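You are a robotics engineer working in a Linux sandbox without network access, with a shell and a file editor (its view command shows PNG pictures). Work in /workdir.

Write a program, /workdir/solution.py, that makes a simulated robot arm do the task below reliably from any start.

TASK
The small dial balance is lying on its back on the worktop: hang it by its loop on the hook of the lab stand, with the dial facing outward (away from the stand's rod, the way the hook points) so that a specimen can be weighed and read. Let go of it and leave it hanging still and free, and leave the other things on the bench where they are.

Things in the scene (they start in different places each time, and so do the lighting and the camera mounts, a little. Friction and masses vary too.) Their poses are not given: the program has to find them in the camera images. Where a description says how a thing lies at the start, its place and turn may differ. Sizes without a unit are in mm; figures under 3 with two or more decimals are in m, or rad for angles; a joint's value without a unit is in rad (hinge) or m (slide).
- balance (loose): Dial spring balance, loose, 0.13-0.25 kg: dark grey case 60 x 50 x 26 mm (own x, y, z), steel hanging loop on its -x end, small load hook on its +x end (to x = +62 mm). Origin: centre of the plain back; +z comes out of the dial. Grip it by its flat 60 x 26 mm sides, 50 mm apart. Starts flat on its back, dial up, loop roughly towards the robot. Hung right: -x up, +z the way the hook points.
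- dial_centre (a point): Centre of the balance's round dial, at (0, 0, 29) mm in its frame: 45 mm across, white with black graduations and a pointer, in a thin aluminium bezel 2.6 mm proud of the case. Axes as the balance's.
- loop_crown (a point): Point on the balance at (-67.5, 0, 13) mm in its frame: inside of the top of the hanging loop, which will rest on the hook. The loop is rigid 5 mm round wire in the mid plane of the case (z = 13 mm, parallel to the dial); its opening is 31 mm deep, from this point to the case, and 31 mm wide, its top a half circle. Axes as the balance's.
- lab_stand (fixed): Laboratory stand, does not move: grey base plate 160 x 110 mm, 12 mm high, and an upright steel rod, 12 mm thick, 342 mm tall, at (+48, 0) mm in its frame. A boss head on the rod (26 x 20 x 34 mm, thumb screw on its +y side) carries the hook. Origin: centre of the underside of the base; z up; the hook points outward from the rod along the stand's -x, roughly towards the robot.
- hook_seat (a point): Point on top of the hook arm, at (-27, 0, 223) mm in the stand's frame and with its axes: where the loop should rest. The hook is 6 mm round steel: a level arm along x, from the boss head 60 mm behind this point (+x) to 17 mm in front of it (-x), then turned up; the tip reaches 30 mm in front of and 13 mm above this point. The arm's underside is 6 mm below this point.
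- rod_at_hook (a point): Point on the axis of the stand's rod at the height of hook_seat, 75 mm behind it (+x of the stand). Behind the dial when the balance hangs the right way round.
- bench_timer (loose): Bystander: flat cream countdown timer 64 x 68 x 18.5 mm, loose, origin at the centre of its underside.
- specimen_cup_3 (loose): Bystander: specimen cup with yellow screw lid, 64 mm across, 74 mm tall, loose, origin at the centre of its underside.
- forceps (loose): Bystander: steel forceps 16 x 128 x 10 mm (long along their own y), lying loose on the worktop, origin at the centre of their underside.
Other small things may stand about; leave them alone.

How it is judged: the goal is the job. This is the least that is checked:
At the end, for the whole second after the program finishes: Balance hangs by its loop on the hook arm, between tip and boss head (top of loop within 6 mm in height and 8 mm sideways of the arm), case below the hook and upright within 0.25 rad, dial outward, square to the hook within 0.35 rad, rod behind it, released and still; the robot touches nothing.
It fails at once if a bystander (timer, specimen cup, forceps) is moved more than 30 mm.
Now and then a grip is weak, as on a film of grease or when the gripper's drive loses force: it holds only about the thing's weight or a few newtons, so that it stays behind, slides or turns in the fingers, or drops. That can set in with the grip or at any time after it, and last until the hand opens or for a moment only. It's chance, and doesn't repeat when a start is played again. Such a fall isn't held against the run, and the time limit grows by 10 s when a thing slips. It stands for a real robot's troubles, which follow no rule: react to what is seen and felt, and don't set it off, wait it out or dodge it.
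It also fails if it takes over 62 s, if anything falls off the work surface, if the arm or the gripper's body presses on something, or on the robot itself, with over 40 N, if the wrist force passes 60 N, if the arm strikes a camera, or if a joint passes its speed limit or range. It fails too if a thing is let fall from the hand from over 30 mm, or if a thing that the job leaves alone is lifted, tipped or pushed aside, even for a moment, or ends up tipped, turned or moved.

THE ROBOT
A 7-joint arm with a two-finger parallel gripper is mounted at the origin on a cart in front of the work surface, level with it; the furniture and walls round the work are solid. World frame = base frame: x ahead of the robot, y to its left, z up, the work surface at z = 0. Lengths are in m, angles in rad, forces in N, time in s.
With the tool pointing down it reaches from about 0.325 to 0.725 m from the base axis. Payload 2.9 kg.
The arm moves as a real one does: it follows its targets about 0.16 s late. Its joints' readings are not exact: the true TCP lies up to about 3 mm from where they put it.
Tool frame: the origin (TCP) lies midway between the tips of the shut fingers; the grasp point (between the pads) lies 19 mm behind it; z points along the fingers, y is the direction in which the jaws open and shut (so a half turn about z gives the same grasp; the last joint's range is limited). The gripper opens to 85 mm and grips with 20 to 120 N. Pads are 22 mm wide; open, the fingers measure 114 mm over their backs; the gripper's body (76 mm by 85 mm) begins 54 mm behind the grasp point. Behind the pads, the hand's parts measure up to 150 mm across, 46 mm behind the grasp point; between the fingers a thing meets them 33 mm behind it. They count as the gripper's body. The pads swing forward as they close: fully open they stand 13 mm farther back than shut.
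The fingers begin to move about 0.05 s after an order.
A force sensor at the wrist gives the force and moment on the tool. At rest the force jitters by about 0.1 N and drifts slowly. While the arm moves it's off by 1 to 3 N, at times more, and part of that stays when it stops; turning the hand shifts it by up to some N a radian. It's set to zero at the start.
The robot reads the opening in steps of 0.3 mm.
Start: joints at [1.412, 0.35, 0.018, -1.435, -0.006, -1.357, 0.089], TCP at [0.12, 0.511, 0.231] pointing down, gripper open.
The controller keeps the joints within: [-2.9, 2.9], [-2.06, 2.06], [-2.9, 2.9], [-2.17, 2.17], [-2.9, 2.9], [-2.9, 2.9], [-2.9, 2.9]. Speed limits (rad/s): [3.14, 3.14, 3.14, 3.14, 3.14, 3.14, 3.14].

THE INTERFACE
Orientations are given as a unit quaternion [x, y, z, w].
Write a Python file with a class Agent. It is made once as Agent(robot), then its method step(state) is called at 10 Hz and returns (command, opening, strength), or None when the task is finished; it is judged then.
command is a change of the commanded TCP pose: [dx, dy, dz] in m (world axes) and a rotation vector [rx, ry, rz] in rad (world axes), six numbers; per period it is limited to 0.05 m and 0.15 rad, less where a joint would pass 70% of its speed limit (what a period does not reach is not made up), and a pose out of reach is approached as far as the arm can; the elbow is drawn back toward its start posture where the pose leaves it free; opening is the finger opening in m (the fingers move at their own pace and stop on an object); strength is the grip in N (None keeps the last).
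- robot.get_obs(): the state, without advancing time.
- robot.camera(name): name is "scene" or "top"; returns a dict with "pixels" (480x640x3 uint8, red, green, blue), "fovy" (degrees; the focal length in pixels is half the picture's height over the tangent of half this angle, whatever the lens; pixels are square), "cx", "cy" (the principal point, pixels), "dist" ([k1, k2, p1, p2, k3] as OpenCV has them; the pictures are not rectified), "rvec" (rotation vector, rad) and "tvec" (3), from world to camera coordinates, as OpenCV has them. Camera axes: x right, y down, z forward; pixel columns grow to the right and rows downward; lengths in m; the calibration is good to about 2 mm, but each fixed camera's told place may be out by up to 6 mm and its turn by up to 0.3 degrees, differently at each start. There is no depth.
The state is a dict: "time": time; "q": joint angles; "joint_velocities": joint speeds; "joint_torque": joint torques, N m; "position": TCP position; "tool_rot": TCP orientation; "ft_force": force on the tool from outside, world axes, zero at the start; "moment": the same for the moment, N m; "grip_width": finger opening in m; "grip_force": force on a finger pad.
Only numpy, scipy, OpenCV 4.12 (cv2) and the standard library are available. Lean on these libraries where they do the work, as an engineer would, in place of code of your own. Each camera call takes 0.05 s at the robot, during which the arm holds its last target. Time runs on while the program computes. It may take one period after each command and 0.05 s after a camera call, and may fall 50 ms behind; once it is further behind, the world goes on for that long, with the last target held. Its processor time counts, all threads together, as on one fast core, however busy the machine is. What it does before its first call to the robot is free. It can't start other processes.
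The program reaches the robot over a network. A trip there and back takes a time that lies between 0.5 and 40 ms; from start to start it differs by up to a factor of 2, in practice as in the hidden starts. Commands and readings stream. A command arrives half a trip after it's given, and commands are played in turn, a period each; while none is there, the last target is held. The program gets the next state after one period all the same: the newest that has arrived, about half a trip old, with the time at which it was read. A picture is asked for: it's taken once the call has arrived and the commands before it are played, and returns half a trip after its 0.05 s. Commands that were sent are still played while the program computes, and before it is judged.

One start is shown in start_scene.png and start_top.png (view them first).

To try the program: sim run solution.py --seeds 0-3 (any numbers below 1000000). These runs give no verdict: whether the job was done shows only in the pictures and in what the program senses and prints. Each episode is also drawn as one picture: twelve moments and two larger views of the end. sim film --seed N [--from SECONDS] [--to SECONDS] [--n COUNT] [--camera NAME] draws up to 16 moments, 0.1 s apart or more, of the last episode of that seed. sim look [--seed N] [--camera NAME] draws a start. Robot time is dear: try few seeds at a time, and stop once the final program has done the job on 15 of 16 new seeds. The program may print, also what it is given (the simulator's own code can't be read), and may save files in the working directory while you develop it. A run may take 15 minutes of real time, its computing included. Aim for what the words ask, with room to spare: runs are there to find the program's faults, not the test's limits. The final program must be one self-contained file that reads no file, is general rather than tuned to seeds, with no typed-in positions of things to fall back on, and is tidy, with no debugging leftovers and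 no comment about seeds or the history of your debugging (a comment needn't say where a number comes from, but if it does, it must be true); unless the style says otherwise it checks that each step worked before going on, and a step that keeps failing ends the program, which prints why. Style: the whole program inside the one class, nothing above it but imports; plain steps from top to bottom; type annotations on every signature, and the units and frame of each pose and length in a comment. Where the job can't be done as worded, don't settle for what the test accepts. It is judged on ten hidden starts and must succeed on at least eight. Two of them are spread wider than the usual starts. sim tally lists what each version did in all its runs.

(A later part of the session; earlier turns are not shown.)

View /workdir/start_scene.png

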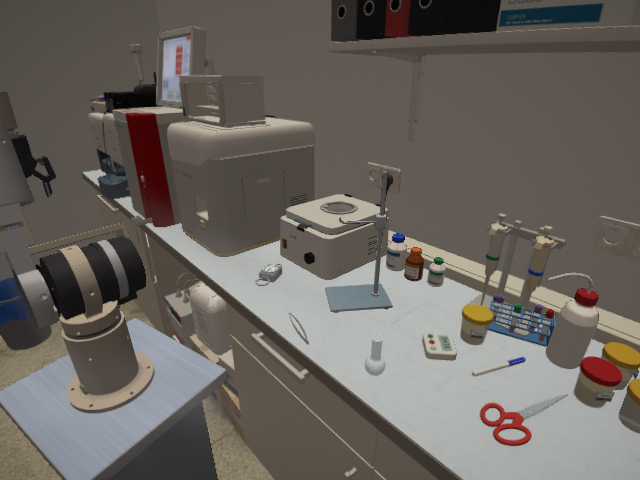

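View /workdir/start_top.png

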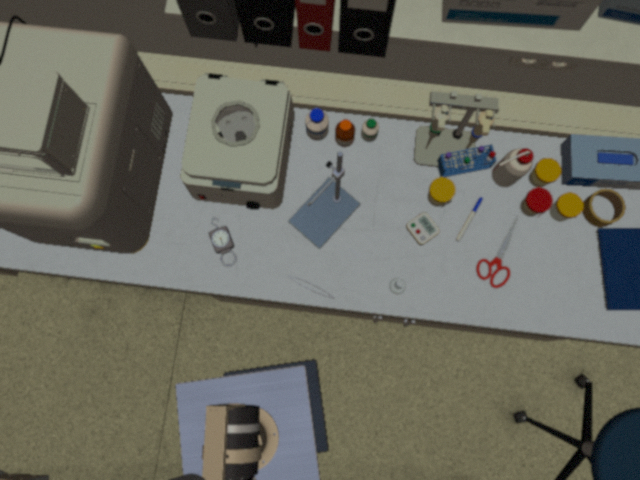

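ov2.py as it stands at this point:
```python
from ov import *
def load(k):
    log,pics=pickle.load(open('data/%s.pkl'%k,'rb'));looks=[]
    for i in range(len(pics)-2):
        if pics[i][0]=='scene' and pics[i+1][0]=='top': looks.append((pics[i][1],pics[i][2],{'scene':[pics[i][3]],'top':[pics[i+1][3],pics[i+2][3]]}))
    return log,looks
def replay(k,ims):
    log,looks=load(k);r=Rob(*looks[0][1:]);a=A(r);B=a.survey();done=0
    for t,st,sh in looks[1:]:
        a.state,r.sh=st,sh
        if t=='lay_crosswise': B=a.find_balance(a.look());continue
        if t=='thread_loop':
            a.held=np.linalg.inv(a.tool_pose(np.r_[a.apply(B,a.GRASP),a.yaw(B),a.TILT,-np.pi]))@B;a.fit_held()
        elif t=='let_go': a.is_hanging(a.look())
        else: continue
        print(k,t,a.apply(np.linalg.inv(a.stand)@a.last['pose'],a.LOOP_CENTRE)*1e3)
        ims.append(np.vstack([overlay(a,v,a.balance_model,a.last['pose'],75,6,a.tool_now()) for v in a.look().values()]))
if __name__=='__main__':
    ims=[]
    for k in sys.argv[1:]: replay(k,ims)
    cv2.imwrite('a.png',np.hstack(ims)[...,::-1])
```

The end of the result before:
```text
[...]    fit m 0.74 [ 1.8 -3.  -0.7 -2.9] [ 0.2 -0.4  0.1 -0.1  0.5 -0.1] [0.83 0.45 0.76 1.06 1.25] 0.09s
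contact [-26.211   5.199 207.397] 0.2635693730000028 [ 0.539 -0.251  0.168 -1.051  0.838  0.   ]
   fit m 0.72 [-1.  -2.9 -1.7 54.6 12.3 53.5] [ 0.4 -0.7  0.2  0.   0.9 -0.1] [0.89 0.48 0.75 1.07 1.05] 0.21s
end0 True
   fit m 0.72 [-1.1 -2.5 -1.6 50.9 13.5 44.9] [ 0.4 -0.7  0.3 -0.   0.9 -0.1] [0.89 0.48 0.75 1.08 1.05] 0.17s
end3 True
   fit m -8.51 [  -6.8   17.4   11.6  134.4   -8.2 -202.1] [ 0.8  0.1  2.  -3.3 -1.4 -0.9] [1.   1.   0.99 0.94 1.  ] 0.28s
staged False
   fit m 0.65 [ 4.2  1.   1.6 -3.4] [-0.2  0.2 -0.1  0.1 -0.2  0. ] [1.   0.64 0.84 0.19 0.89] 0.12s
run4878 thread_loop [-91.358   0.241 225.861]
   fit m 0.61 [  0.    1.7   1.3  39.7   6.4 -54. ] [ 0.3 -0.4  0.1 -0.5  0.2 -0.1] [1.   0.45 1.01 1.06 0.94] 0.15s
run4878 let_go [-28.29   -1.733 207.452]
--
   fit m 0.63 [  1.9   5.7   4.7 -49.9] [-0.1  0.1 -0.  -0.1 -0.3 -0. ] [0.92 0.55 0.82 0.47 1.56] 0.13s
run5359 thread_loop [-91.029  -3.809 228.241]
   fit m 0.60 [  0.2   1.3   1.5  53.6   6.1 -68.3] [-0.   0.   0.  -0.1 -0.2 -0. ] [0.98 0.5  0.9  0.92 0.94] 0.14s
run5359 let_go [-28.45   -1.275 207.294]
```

```bash
cd /workdir; cat solution.py wrap.py > d.py; for s in 14 20 15 13; do sim run d.py --seeds $s | grep -v '^1 run\|printed:'; done
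```

```text
seed 14: stopped at 62.00 s: out of time (62.0 s, 6.81 s of it while the program computed)
  peaks (forces smoothed over 0.04 s; joint_speed as a share of its limit): {'wrist_N': 14.89, 'joint_speed': 0.75}
    lay_crosswise 0.0 [ 1.41  0.35  0.02 -1.43 -0.01 -1.36  0.09]
    Try 1 failed at 5.8 s: the arm cannot reach its goal.
    start_over 5.8 [ 0.02  0.35 -0.05 -1.99  0.93 -0.53 -1.51]
      fit 8.5 m -22.00 [  -4.     5.6   24.3  482.2  245.  -267.4] loop [-51.3  -5.6 211.5] [1.   0.99 1.   1.07 0.99]
    lay_crosswise 8.5 [ 1.25  0.71 -0.92 -1.88  0.06 -0.84  1.66]
      lower False 0.0 mm above limit [-0.03  0.4  -1.91]
      lower True 7.0 mm above limit [-1.33  0.61  7.94]
    take_by_tilted_grip 24.7 [ 0.72  0.38 -0.18 -1.98 -0.48 -0.98 -1.02]
    Try 2 failed at 28.3 s: the arm cannot reach its goal.
    start_over 28.3 [ 0.83  0.58 -0.35 -2.1  -0.78 -0.8  -0.75]
      fit 29.2 m -23.86 [  -2.9    4.6   23.   376.   205.7 -209.7] loop [-50.   -4.6 210.4] [1.   0.99 1.   1.02 1.  ]
    take_by_tilted_grip 29.2 [ 0.79  0.39 -0.24 -2.   -0.5  -0.96 -0.99]
    bring_to_hook 34.9 [ 0.8   0.63 -0.43 -2.11 -0.81 -0.69 -0.78]
    thread_loop 40.4 [ 0.31  0.4  -0.72 -2.07  0.09  0.04  0.27]
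      fit 40.4 m 0.57 [ 7.5 -4.   7.6 -3.9] loop [-94.6   6.2 222.6] [0.9  0.71 0.91 0.44 0.38]
    Try 3 failed at 40.4 s: the balance has slid or turned in the fingers.
    start_over 40.4 [ 0.31  0.4  -0.72 -2.07  0.09  0.04  0.27]
      lower False -1.0 mm above limit [ 0.03 -0.2  -1.82]
      lower True 3.0 mm above limit [-0.75 -0.09  5.28]
      fit 50.5 m -23.13 [ -3.6   0.9  20.4 490.  170.8 -71.8] loop [-47.4  -0.9 211.1] [0.99 1.   1.   0.99 1.  ]
    take_by_tilted_grip 50.5 [ 0.84  0.42 -0.33 -1.99 -0.46 -0.94 -1.02]
    bring_to_hook 55.4 [ 0.81  0.67 -0.49 -2.08 -0.74 -0.67 -0.84]
    thread_loop 60.9 [ 0.29  0.39 -0.71 -2.07  0.07  0.05  0.27]
      fit 60.9 m 0.54 [ 6.3 -4.6  7.2 -5.3] loop [-93.7   5.1 225.9] [0.89 0.71 0.87 0.42 0.39]
seed 14 drawn, picture: /workdir/pics/film_37_14.png
seed 20: stopped at 72.00 s: out of time (72.0 s, 6.17 s of it while the program computed)
  peaks (forces smoothed over 0.04 s; joint_speed as a share of its limit): {'wrist_N': 16.17, 'joint_speed': 0.69}
    lay_crosswise 0.0 [ 1.41  0.35  0.02 -1.43 -0.01 -1.36  0.09]
      lower False 0.0 mm above limit [ 0.17 -0.13 -1.21]
      lower True 3.0 mm above limit [-5.59  6.05 14.58]
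    take_by_tilted_grip 16.8 [ 0.55  0.37 -0.16 -2.01 -0.53 -0.97 -0.96]
    bring_to_hook 21.2 [ 0.56  0.62 -0.39 -2.11 -0.85 -0.7  -0.76]
    Try 1 failed at 26.6 s: the arm cannot reach its goal.
    start_over 26.6 [ 0.73  0.66 -1.04 -2.06 -0.16 -0.05  0.94]
      lower False -1.0 mm above limit [ 0.07  0.18 -2.72]
      lower True 2.0 mm above limit [-2.46  0.1   3.82]
      fit 35.8 m -25.97 [  -3.5    8.1   10.1 -196.7  -54.8   -0.3] loop [-37.1  -8.1 211. ] [1.02 1.   1.   1.01 1.  ]
    take_by_tilted_grip 35.8 [ 0.63  0.39 -0.25 -2.   -0.5  -0.96 -1.  ]
      weak 39.6 take_by_tilted_grip 20.8 0.0496
    Try 2 failed at 40.2 s: the balance slipped out of the fingers.
    start_over 40.2 [ 0.61  0.65 -0.43 -2.09 -0.8  -0.7  -0.78]
      weak over 40.2 start_over 0.0 0.0350
      fit 41.6 m -25.04 [  -3.8    8.9   10.8 -282.1  -96.9   13.6] loop [-37.8  -8.9 211.3] [1.02 1.01 1.   1.01 1.  ]
    take_by_tilted_grip 41.6 [ 0.65  0.39 -0.26 -1.99 -0.49 -0.96 -1.01]
    bring_to_hook 46.4 [ 0.63  0.64 -0.44 -2.1  -0.78 -0.7  -0.79]
    thread_loop 51.2 [ 0.73  0.65 -1.03 -2.05 -0.1  -0.05  0.88]
      fit 51.2 m 0.57 [ -5.8   6.9  -2.6 -23.3] loop [-83.4  -6.1 237.3] [ 1.04  0.73  0.66  0.48 -1.88]
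    Try 3 failed at 55.9 s: the arm cannot reach its goal.
    start_over 55.9 [ 0.51  0.71 -0.88 -1.92  0.11 -0.04  0.63]
      lower False -1.0 mm above limit [-0.39 -0.06 -2.09]
      lower True 3.0 mm above limit [-2.48 -0.1   4.59]
      fit 67.3 m -25.50 [  -3.4    8.6   10.5 -305.6  -76.8  -18.9] loop [-37.5  -8.6 210.9] [1.02 1.   1.   1.01 1.  ]
    take_by_tilted_grip 67.3 [ 0.66  0.41 -0.29 -1.99 -0.47 -0.95 -1.02]
seed 20 drawn, picture: /workdir/pics/film_38_20.png
seed 15: ran (34.68 s, 3.04 s of it while the program computed)
  peaks (forces smoothed over 0.04 s; joint_speed as a share of its limit): {'wrist_N': 11.13, 'joint_speed': 0.54}
    lay_crosswise 0.0 [ 1.41  0.35  0.02 -1.43 -0.01 -1.36  0.09]
      lower False 0.0 mm above limit [-0.1   0.12 -1.62]
      lower True 4.0 mm above limit [-2.83  0.13  8.17]
    take_by_tilted_grip 15.2 [ 0.62  0.35 -0.11 -2.02 -0.54 -0.98 -0.95]
    bring_to_hook 20.5 [ 0.69  0.61 -0.38 -2.12 -0.87 -0.71 -0.75]
    thread_loop 24.8 [ 0.71  0.7  -1.12 -2.11 -0.23 -0.1   1.15]
      fit 24.8 m 0.64 [  2.5   0.5   1.7 -11.1] loop [-89.8  -3.  227.7] [1.07 0.62 0.99 0.96 0.93]
      lower True 6.1 mm above limit [-0.2   0.08  1.43]
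    let_go 30.5 [ 0.46  0.75 -0.98 -1.97  0.06 -0.07  0.8 ]
      fit 32.5 m 0.63 [  -0.3    3.4    0.7    6.3   28.7 -107.2] loop [-27.7  -3.4 207.8] [1.01 0.45 0.96 0.93 0.8 ]
    wait_until_still 32.5 [ 0.68  0.7  -1.14 -2.01  0.08 -0.18  0.81]
    The balance hangs still on the hook.
    run4949 qmin [-0.27  0.13 -1.2  -2.16 -0.93 -1.36 -0.96] qmax [ 1.41  0.94  0.02 -1.43  0.7  -0.07  1.73]
seed 15 drawn, picture: /workdir/pics/film_39_15.png
seed 13: ran (25.51 s, 12.62 s of it while the program computed)
  peaks (forces smoothed over 0.04 s; joint_speed as a share of its limit): {'wrist_N': 10.08, 'joint_speed': 0.36}
    lay_crosswise 0.0 [ 1.41  0.35  0.02 -1.43 -0.01 -1.36  0.09]
      weak 8.6 lay_crosswise 10.3 0.0499
    Try 1 failed at 9.1 s: the grip is weak.
    start_over 9.1 [ 1.18  0.74 -0.72 -2.03 -0.33 -0.39  1.68]
      weak over 9.1 start_over 5.7 0.0199
      fit 11.0 m -11.42 [-10.4   9.9   3.9 218.   34.4 -10.2] loop [-30.9  -9.9 217.9] [0.98 1.   1.   1.01 0.98]
      fit 11.0 m -61.68 [  1.    1.8 -76.9] loop [ 104.1 -152.5   13. ] [1.01 0.97 0.83 1.   1.  ]
      fit 11.0 m -53.55 [  -1.8   -1.7 -146.2] loop [ 205.8 -177.3   13. ] [1.02 0.92 3.53 0.98 1.  ]
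      fit 11.0 m -87.02 [-0.6 -1.  40.7] loop [   3.5 -219.7   13. ] [1.01 1.09 1.01 0.98 1.  ]
      fit 11.0 m -99.08 [-0.3  0.5 15.8] loop [ 105.  -193.2   13. ] [1.   1.05 0.49 0.98 1.  ]
      fit 11.0 m -15.33 [ 4.2 -1.7  7.9] loop [-566.7  212.5   13. ] [0.9  1.02 0.68 0.89 1.  ]
      fit 11.0 m -20.55 [ -6.4   2.7 -46.8] loop [-475.8  267.4   13. ] [0.73 1.04 0.13 0.88 0.99]
      fit 11.0 m 0.06 [-0.2 -0.8 -2.9] loop [-422.2  224.4   13. ] [0.65 0.78 0.7  0.71 0.79]
      fit 11.0 m 0.04 [  3.6   2.8 153.6] loop [-398.2  321.6   13. ] [0.59 0.68 7.31 0.77 0.82]
    Try 2 failed at 11.0 s: the balance is not seen lying on its back.
    start_over 11.0 [ 0.97  0.6  -0.73 -1.87 -0.14 -0.89  1.83]
      fit 14.8 m -12.16 [ -9.8   9.8   3.9 218.6  19.8  -6.1] loop [-30.9  -9.8 217.3] [0.99 1.   1.   1.03 0.98]
      fit 14.8 m -60.10 [  1.1   1.6 -43.1] loop [ 103.9 -154.5   13. ] [1.01 0.98 0.83 1.   1.  ]
      fit 14.8 m -53.20 [  -1.7   -1.2 -122.8] loop [ 206.  -176.5   13. ] [1.02 0.93 3.93 0.98 1.01]
      fit 14.8 m -85.16 [-0.6 -0.4 41. ] loop [   3.4 -219.2   13. ] [1.01 1.13 1.01 0.98 1.  ]
      fit 14.8 m -99.19 [-0.4  0.3 -3.8] loop [ 105.2 -194.    13. ] [1.   1.04 0.49 0.98 1.  ]
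      fit 14.8 m 0.05 [ -0.1  -2.6 -19.5] loop [-419.8  226.2   13. ] [0.64 0.85 0.69 0.76 0.77]
      fit 14.8 m 0.04 [  2.8   1.9 154.8] loop [-397.3  324.6   13. ] [0.58 0.69 6.22 0.79 0.83]
      fit 14.8 m -13.32 [  1.9  -1.2 -21.1] loop [-561.8  203.2   13. ] [0.81 1.03 1.02 0.85 0.99]
      fit 14.8 m -16.52 [-4.2  1.1 32.5] loop [-498.1  288.2   13. ] [0.6  1.04 0.51 0.87 0.99]
    Try 3 failed at 14.8 s: the balance is not seen lying on its back.
    start_over 14.8 [ 0.93  0.57 -0.67 -1.87 -0.18 -0.9   1.88]
      fit 17.8 m -10.17 [-12.5  10.1   3.1 233.9  23.   22.3] loop [-30.1 -10.1 220. ] [0.99 1.   1.   1.   0.99]
      fit 17.8 m -61.25 [  1.1   1.9 -62.8] loop [ 104.1 -153.2   13. ] [1.01 0.97 0.83 1.   1.  ]
      fit 17.8 m -52.71 [  -1.8   -1.6 -146.4] loop [ 205.8 -177.4   13. ] [1.02 0.93 3.38 0.98 1.01]
      fit 17.8 m -82.68 [-0.4 -0.5 37.5] loop [   3.5 -219.1   13. ] [1.01 1.14 1.01 0.98 1.  ]
      fit 17.8 m -93.96 [-0.2  0.3  0.9] loop [ 105.  -193.8   13. ] [1.   1.05 0.49 0.98 1.  ]
      fit 17.8 m -15.96 [  4.2  -1.4 -21.4] loop [-567.7  214.1   13. ] [0.9  1.03 0.6  0.89 1.  ]
      fit 17.8 m -19.58 [ -6.5   3.4 -41.6] loop [-475.4  267.2   13. ] [0.73 1.04 0.44 0.89 0.99]
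      fit 17.8 m 0.06 [-0.5 -1.6 -6.6] loop [-420.3  225.8   13. ] [0.65 0.83 0.69 0.73 0.77]
      fit 17.8 m 0.05 [  3.8   2.6 164.1] loop [-397.4  323.5   13. ] [0.58 0.69 7.77 0.77 0.82]
    Try 4 failed at 17.8 s: the balance is not seen lying on its back.
    start_over 17.8 [ 0.9   0.55 -0.62 -1.88 -0.22 -0.9   1.91]
      fit 21.3 m -12.19 [-11.1   7.9   3.  222.1  13.9 104. ] loop [-30.   -7.9 218.6] [0.99 1.   1.   0.99 0.99]
      fit 21.3 m -58.36 [  1.2   2.2 -49.2] loop [ 104.1 -153.7   13. ] [1.01 0.97 0.83 1.   1.  ]
      fit 21.3 m -53.02 [  -1.6   -1.  -111.3] loop [ 206.1 -176.2   13. ] [1.01 0.92 4.74 0.98 1.01]
      fit 21.3 m -84.27 [-0.3 -0.4 36.2] loop [   3.5 -218.9   13. ] [1.01 1.12 1.01 0.98 1.  ]
      fit 21.3 m -97.40 [-0.4  0.5 -2.1] loop [ 105.3 -194.1   13. ] [1.   1.04 0.49 0.98 1.  ]
      fit 21.3 m -16.25 [  4.   -1.1 -44.2] loop [-568.6  215.2   13. ] [0.9  1.03 0.53 0.89 0.99]
      fit 21.3 m -20.53 [ -6.3   3.2 -61.3] loop [-475.2  266.2   13. ] [0.74 1.04 0.53 0.89 0.99]
      fit 21.3 m 0.05 [ -0.4  -1.7 -14.5] loop [-420.5  226.    13. ] [0.65 0.83 0.69 0.73 0.78]
      fit 21.3 m 0.04 [  3.3   2.4 149.3] loop [-396.7  323.9   13. ] [0.59 0.69 5.3  0.77 0.82]
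    Try 5 failed at 21.3 s: the balance is not seen lying on its back.
    Stopped: every try failed.
    run5655 qmin [ 0.87  0.13 -0.77 -2.05 -0.33 -1.36  0.09] qmax [ 1.42  0.8   0.02 -1.43  0.15 -0.34  1.94]
seed 13 drawn, picture: /workdir/pics/film_40_13.png
```

```bash
cd /workdir; python3 - <<'E'
from ov2 import *
log,looks=load('run5655')
for t,s,h in log:
    if 7.8<s['time']<9.8: print(round(s['time'],1),round(h[2]*1e3,1),s['position']*1e3,s['ft_force'],round(s['grip_width']*1e3,1),round(s['grip_force']))
sh=looks[2][2]
cv2.imwrite('a.png',np.hstack([cv2.resize(sh['scene'][0]['pixels'][200:340,180:340],None,fx=5,fy=5),cv2.resize(sh['top'][0]['pixels'][160:300,120:280],None,fx=5,fy=5)])[...,::-1])
log,looks=load('run4949');a=A(Rob(*looks[0][1:]))
for (t,s,h) in log:
    a.state=s;e=a.difference(a.tool_now(),a.tool_pose(h))
    if t in('bring_to_hook','thread_loop') and 23.5<s['time']<31: print(t,round(s['time'],1),(e*1e3).round(1),np.abs(s['joint_velocities']).max().round(2),s['ft_force'].round(1))
E
```

View /workdir/a.png

```text
7.8 24.0 [480.701  78.697   8.929] [0.695 0.776 0.042] 74.0 0
7.9 24.0 [480.567  79.425   8.635] [ 0.736  0.369 -0.092] 71.6 0
8.0 24.0 [479.965  78.041   8.54 ] [0.366 0.433 0.86 ] 57.3 1
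8.1 24.0 [480.637  78.149   8.65 ] [-1.911  2.582 10.532] 48.7 65
8.2 24.0 [480.558  78.202   8.646] [0.699 0.205 6.984] 48.7 65
8.3 24.0 [480.561  78.197   8.639] [ 1.809 -0.144  6.922] 48.7 65
8.4 26.7 [480.567  78.219   8.659] [ 2.61  -0.66   6.315] 48.7 65
8.5 32.0 [480.37   78.392   8.485] [ 2.962 -1.692  4.275] 48.7 65
8.6 40.0 [479.296  79.505   9.638] [ 0.329  0.333 -1.318] 49.9 10
8.7 45.3 [479.488  79.785  16.263] [ 0.113 -0.409 -0.17 ] 49.9 8
8.8 48.0 [479.787  79.927  23.368] [-0.44  -0.157 -0.523] 49.6 5
8.9 48.0 [480.457  80.403  28.593] [ 0.373  0.117 -0.158] 44.3 1
9.0 48.0 [482.501  82.42   31.958] [3.313 2.386 4.706] 35.9 4
9.1 48.0 [484.115  88.176  34.217] [3.066 3.932 7.49 ] 19.9 6
9.2 48.0 [482.107  83.328  33.726] [0.44  0.315 1.002] 10.1 0
9.3 48.0 [482.037  81.116  33.644] [-0.073 -0.043 -0.203] 24.9 0
9.4 48.0 [482.321  82.955  33.477] [ 1.421  1.219 -0.561] 39.8 0
9.5 48.0 [481.726  83.165  33.335] [ 0.374  0.238 -0.067] 54.6 0
9.6 48.0 [481.362  82.892  33.194] [0.633 0.327 0.201] 69.2 0
9.7 54.2 [481.142  82.745  33.129] [ 0.965  0.525 -0.357] 74.0 0
bring_to_hook 23.5 [ -9.9 -34.7   2.6  -2.1 -20.1   8.8] 0.5 [-0.2  0.1 -2.2]
bring_to_hook 23.6 [-11.  -37.    1.8  -3.3  -7.8  21.5] 0.61 [ 0.1  0.1 -1.1]
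bring_to_hook 23.7 [-11.8 -37.7   1.4  -3.8  -3.3  25.7] 0.66 [-0.3 -0.2 -0.5]
bring_to_hook 23.8 [-12.2 -37.6   1.3  -4.1  -1.8  27.4] 0.7 [-0.8 -0.4 -0.9]
bring_to_hook 23.9 [-12.6 -37.5   1.4  -4.1  -5.3  24.3] 0.94 [-0.   0.2 -1.5]
bring_to_hook 24.0 [ -3.2 -37.6   2.6  -9.9 -10.6  21. ] 1.2 [-1.   0.7 -1.1]
bring_to_hook 24.1 [  3.7 -37.7   2.6 -10.2  -9.4  17.2] 0.85 [-0.1 -0.3 -1.2]
bring_to_hook 24.2 [  7.9 -35.7   1.3  -3.   -9.1  17.9] 0.71 [ 0.7 -0.6 -0.2]
bring_to_hook 24.3 [ 13.6 -32.8   2.1  -2.9  -9.3  29.2] 0.78 [-1.  -0.3 -1.5]
bring_to_hook 24.4 [ 12.5 -25.5   1.9  -2.1  -8.7  27. ] 0.78 [ 0.   0.3 -0.9]
bring_to_hook 24.5 [ 11.7 -14.2   1.7  -1.9  -8.4  25.7] 0.53 [-0.4 -0.3 -2. ]
bring_to_hook 24.6 [ 7.8 -4.2  1.4 -1.3 -7.7 15.5] 0.31 [ 0.4 -1.3 -1.4]
bring_to_hook 24.7 [ 5.1  0.   1.   0.2 -6.4  7.7] 0.13 [ 0.2 -0.2 -1. ]
bring_to_hook 24.8 [ 2.8  0.8  0.7  0.5 -3.7  2.5] 0.11 [ 0.3 -0.4 -1.5]
thread_loop 25.4 [ 0.6  0.1  0.9 -2.2  4.7  0. ] 0.03 [-0.1 -0.1 -1.4]
thread_loop 25.5 [ 0.1 -0.3  1.4 -2.1  5.6 -1.4] 0.08 [ 0.1  0.1 -1.2]
thread_loop 25.6 [-0.7 -0.8  1.7 -1.8  6.5 -3.4] 0.09 [ 0.3 -0.2 -0.9]
thread_loop 25.7 [-0.  -1.7  1.5 -1.8  4.6 -2.8] 0.1 [-0.1 -0.1 -1.3]
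thread_loop 25.8 [ 1.  -3.1  0.8 -1.3  4.1 -2.5] 0.1 [-0.2 -0.1 -1.4]
thread_loop 25.9 [ 2.  -5.  -0.4  0.1  4.8 -3. ] 0.11 [-0.6 -0.4 -0.9]
thread_loop 26.0 [ 1.6 -7.  -0.4  0.2  4.4 -5.4] 0.15 [ 0.2  0.9 -1.4]
thread_loop 26.1 [ 2.9 -6.2 -0.1  0.2  3.2 -2.3] 0.17 [-0.3 -0.1 -1. ]
thread_loop 26.2 [ 3.7 -5.5  0.2  0.   2.  -0. ] 0.17 [ 0.1 -0.3 -1.1]
thread_loop 26.3 [ 4.3 -5.   0.5 -0.1  1.   1.6] 0.16 [-0.1 -0.  -1.3]
thread_loop 26.4 [ 4.7 -4.7  0.5 -0.7  0.9  2.7] 0.16 [ 0.1 -0.  -1.3]
thread_loop 26.5 [ 4.4 -4.7  0.4 -1.   2.1  2.2] 0.15 [ 0.1 -0.2 -1. ]
thread_loop 26.6 [ 4.2 -4.6 -0.1 -1.1  2.9  1.9] 0.15 [-0.2 -0.4 -0.8]
thread_loop 26.7 [ 3.7 -4.2 -2.  -1.4  3.7  1.5] 0.15 [-0.2 -0.2 -0.9]
thread_loop 26.8 [ 3.3 -4.1 -3.5 -2.6  5.8  1.3] 0.14 [ 0.1 -0.  -1.1]
thread_loop 26.9 [ 3.  -4.1 -4.6 -4.   8.6  1.2] 0.14 [ 0.2 -0.1 -0.6]
thread_loop 27.0 [ 3.  -4.1 -4.6 -3.8  8.2  1. ] 0.14 [ 0.3 -0.1 -1.3]
thread_loop 27.1 [ 3.2 -4.3 -3.8 -2.9  6.8  0.9] 0.14 [-0.5  0.1 -1.2]
thread_loop 27.2 [ 3.3 -4.4 -3.3 -2.2  5.7  0.9] 0.14 [-0.2 -0.2 -0.9]
thread_loop 27.3 [ 3.3 -4.4 -3.  -1.7  5.   0.8] 0.14 [-0.   0.2 -0.9]
thread_loop 27.4 [ 2.8 -3.4 -2.3 -1.4  4.5  0.9] 0.13 [-0.1 -0.4 -1.1]
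thread_loop 27.5 [ 2.2 -1.8 -1.4 -1.3  4.3  1.4] 0.1 [-0.6  0.2 -1. ]
thread_loop 27.6 [ 1.8  0.6 -0.5 -1.2  4.2  3. ] 0.08 [-0.1  0.2 -1.3]
thread_loop 27.7 [ 2.4  2.6 -0.1 -1.2  4.3  5.8] 0.07 [-0.3 -0.1 -1.1]
thread_loop 27.8 [ 3.   3.9  0.  -1.1  4.4  7.7] 0.07 [-0.9 -0.7 -0.8]
thread_loop 27.9 [ 1.5  2.6 -0.1 -0.8  5.1  4.2] 0.06 [-0.3 -0.3 -1.2]
thread_loop 28.0 [-0.5  0.9 -0.2  0.   4.9 -0.5] 0.06 [-0.4 -0.8 -1. ]
thread_loop 28.1 [-2.6 -2.3  0.1 -0.2  2.6 -6.5] 0.06 [-0.3 -0.1 -1.1]
thread_loop 28.2 [ -4.2  -4.9   0.4  -0.6   1.2 -11.2] 0.05 [-0.2 -0.2 -1.4]
thread_loop 28.3 [ -5.4  -7.    0.7  -1.1   0.1 -15. ] 0.05 [-0.1  0.7 -1.1]
thread_loop 28.4 [ -3.8  -5.4   1.1  -1.7  -1.1 -10.7] 0.05 [ 0.3 -0.3 -1.3]
thread_loop 28.5 [-1.6 -3.   1.3 -1.7 -2.2 -5.2] 0.05 [ 0.3 -0.8 -1.6]
thread_loop 28.6 [-0.1 -0.7  0.5 -0.8 -1.7 -0.5] 0.04 [-0.1 -0.2 -1. ]
thread_loop 28.7 [ 1.1  1.  -0.2 -0.3 -1.5  2.8] 0.04 [-0.6  0.1 -0.9]
thread_loop 28.8 [ 1.8  1.9 -0.6  0.  -1.5  4.8] 0.04 [-0.3 -0.4 -1. ]
thread_loop 28.9 [ 2.1  2.2 -0.7  0.1 -1.6  5.5] 0.04 [-0.2 -0.  -1.1]
thread_loop 29.0 [ 2.1  2.2 -0.7  0.1 -1.9  5.6] 0.04 [-0.  -0.1 -1.3]
thread_loop 29.1 [ 2.2  2.1 -0.7  0.  -2.3  5.7] 0.04 [-0.3 -0.2 -1.4]
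thread_loop 29.2 [ 2.4  2.1 -0.7 -0.  -2.7  6.1] 0.04 [-0.2 -0.3 -1.2]
thread_loop 29.3 [ 2.5  2.  -0.7 -0.1 -3.   6.2] 0.04 [-0.4 -0.3 -1.3]
thread_loop 29.4 [ 2.6  2.  -0.8 -0.1 -3.3  6.4] 0.04 [-0.2 -0.3 -1.3]
thread_loop 29.5 [ 2.4  2.  -1.   0.4 -2.5  5.7] 0.04 [-0.1 -0.3 -1.2]
thread_loop 29.6 [ 2.2  2.  -1.2  0.7 -2.   5.4] 0.04 [-0.2 -0.2 -1.2]
thread_loop 29.7 [ 2.3  2.2 -1.3  1.  -1.7  5.6] 0.03 [-0.2 -0.4 -1.1]
thread_loop 29.8 [ 2.4  2.4 -1.5  1.3 -1.5  5.8] 0.03 [-0.2 -0.4 -1.2]
thread_loop 29.9 [ 2.2  2.6 -1.8  1.6 -0.9  6. ] 0.03 [-0.  -0.4 -0.9]
thread_loop 30.0 [ 2.1  2.7 -2.   2.  -0.4  5.9] 0.03 [-0.2 -0.1 -1. ]
thread_loop 30.1 [ 2.1  2.6 -1.8  1.6 -0.6  5.8] 0.03 [-0.2 -0.3 -1. ]
thread_loop 30.2 [ 1.8  2.2 -1.5  1.2 -0.9  5.1] 0.03 [-0.1 -0.3 -0.9]
thread_loop 30.3 [ 1.7  2.  -1.3  0.9 -1.   4.7] 0.03 [-0.2 -0.1 -0.9]
thread_loop 30.4 [ 1.6  2.  -1.4  0.2  0.7  5.9] 0.03 [-0.2 -0.1  0.2]
thread_loop 30.5 [ 1.4  2.  -0.4 -0.2  2.4  6.7] 0.03 [-0.2  0.1  1.4]
```

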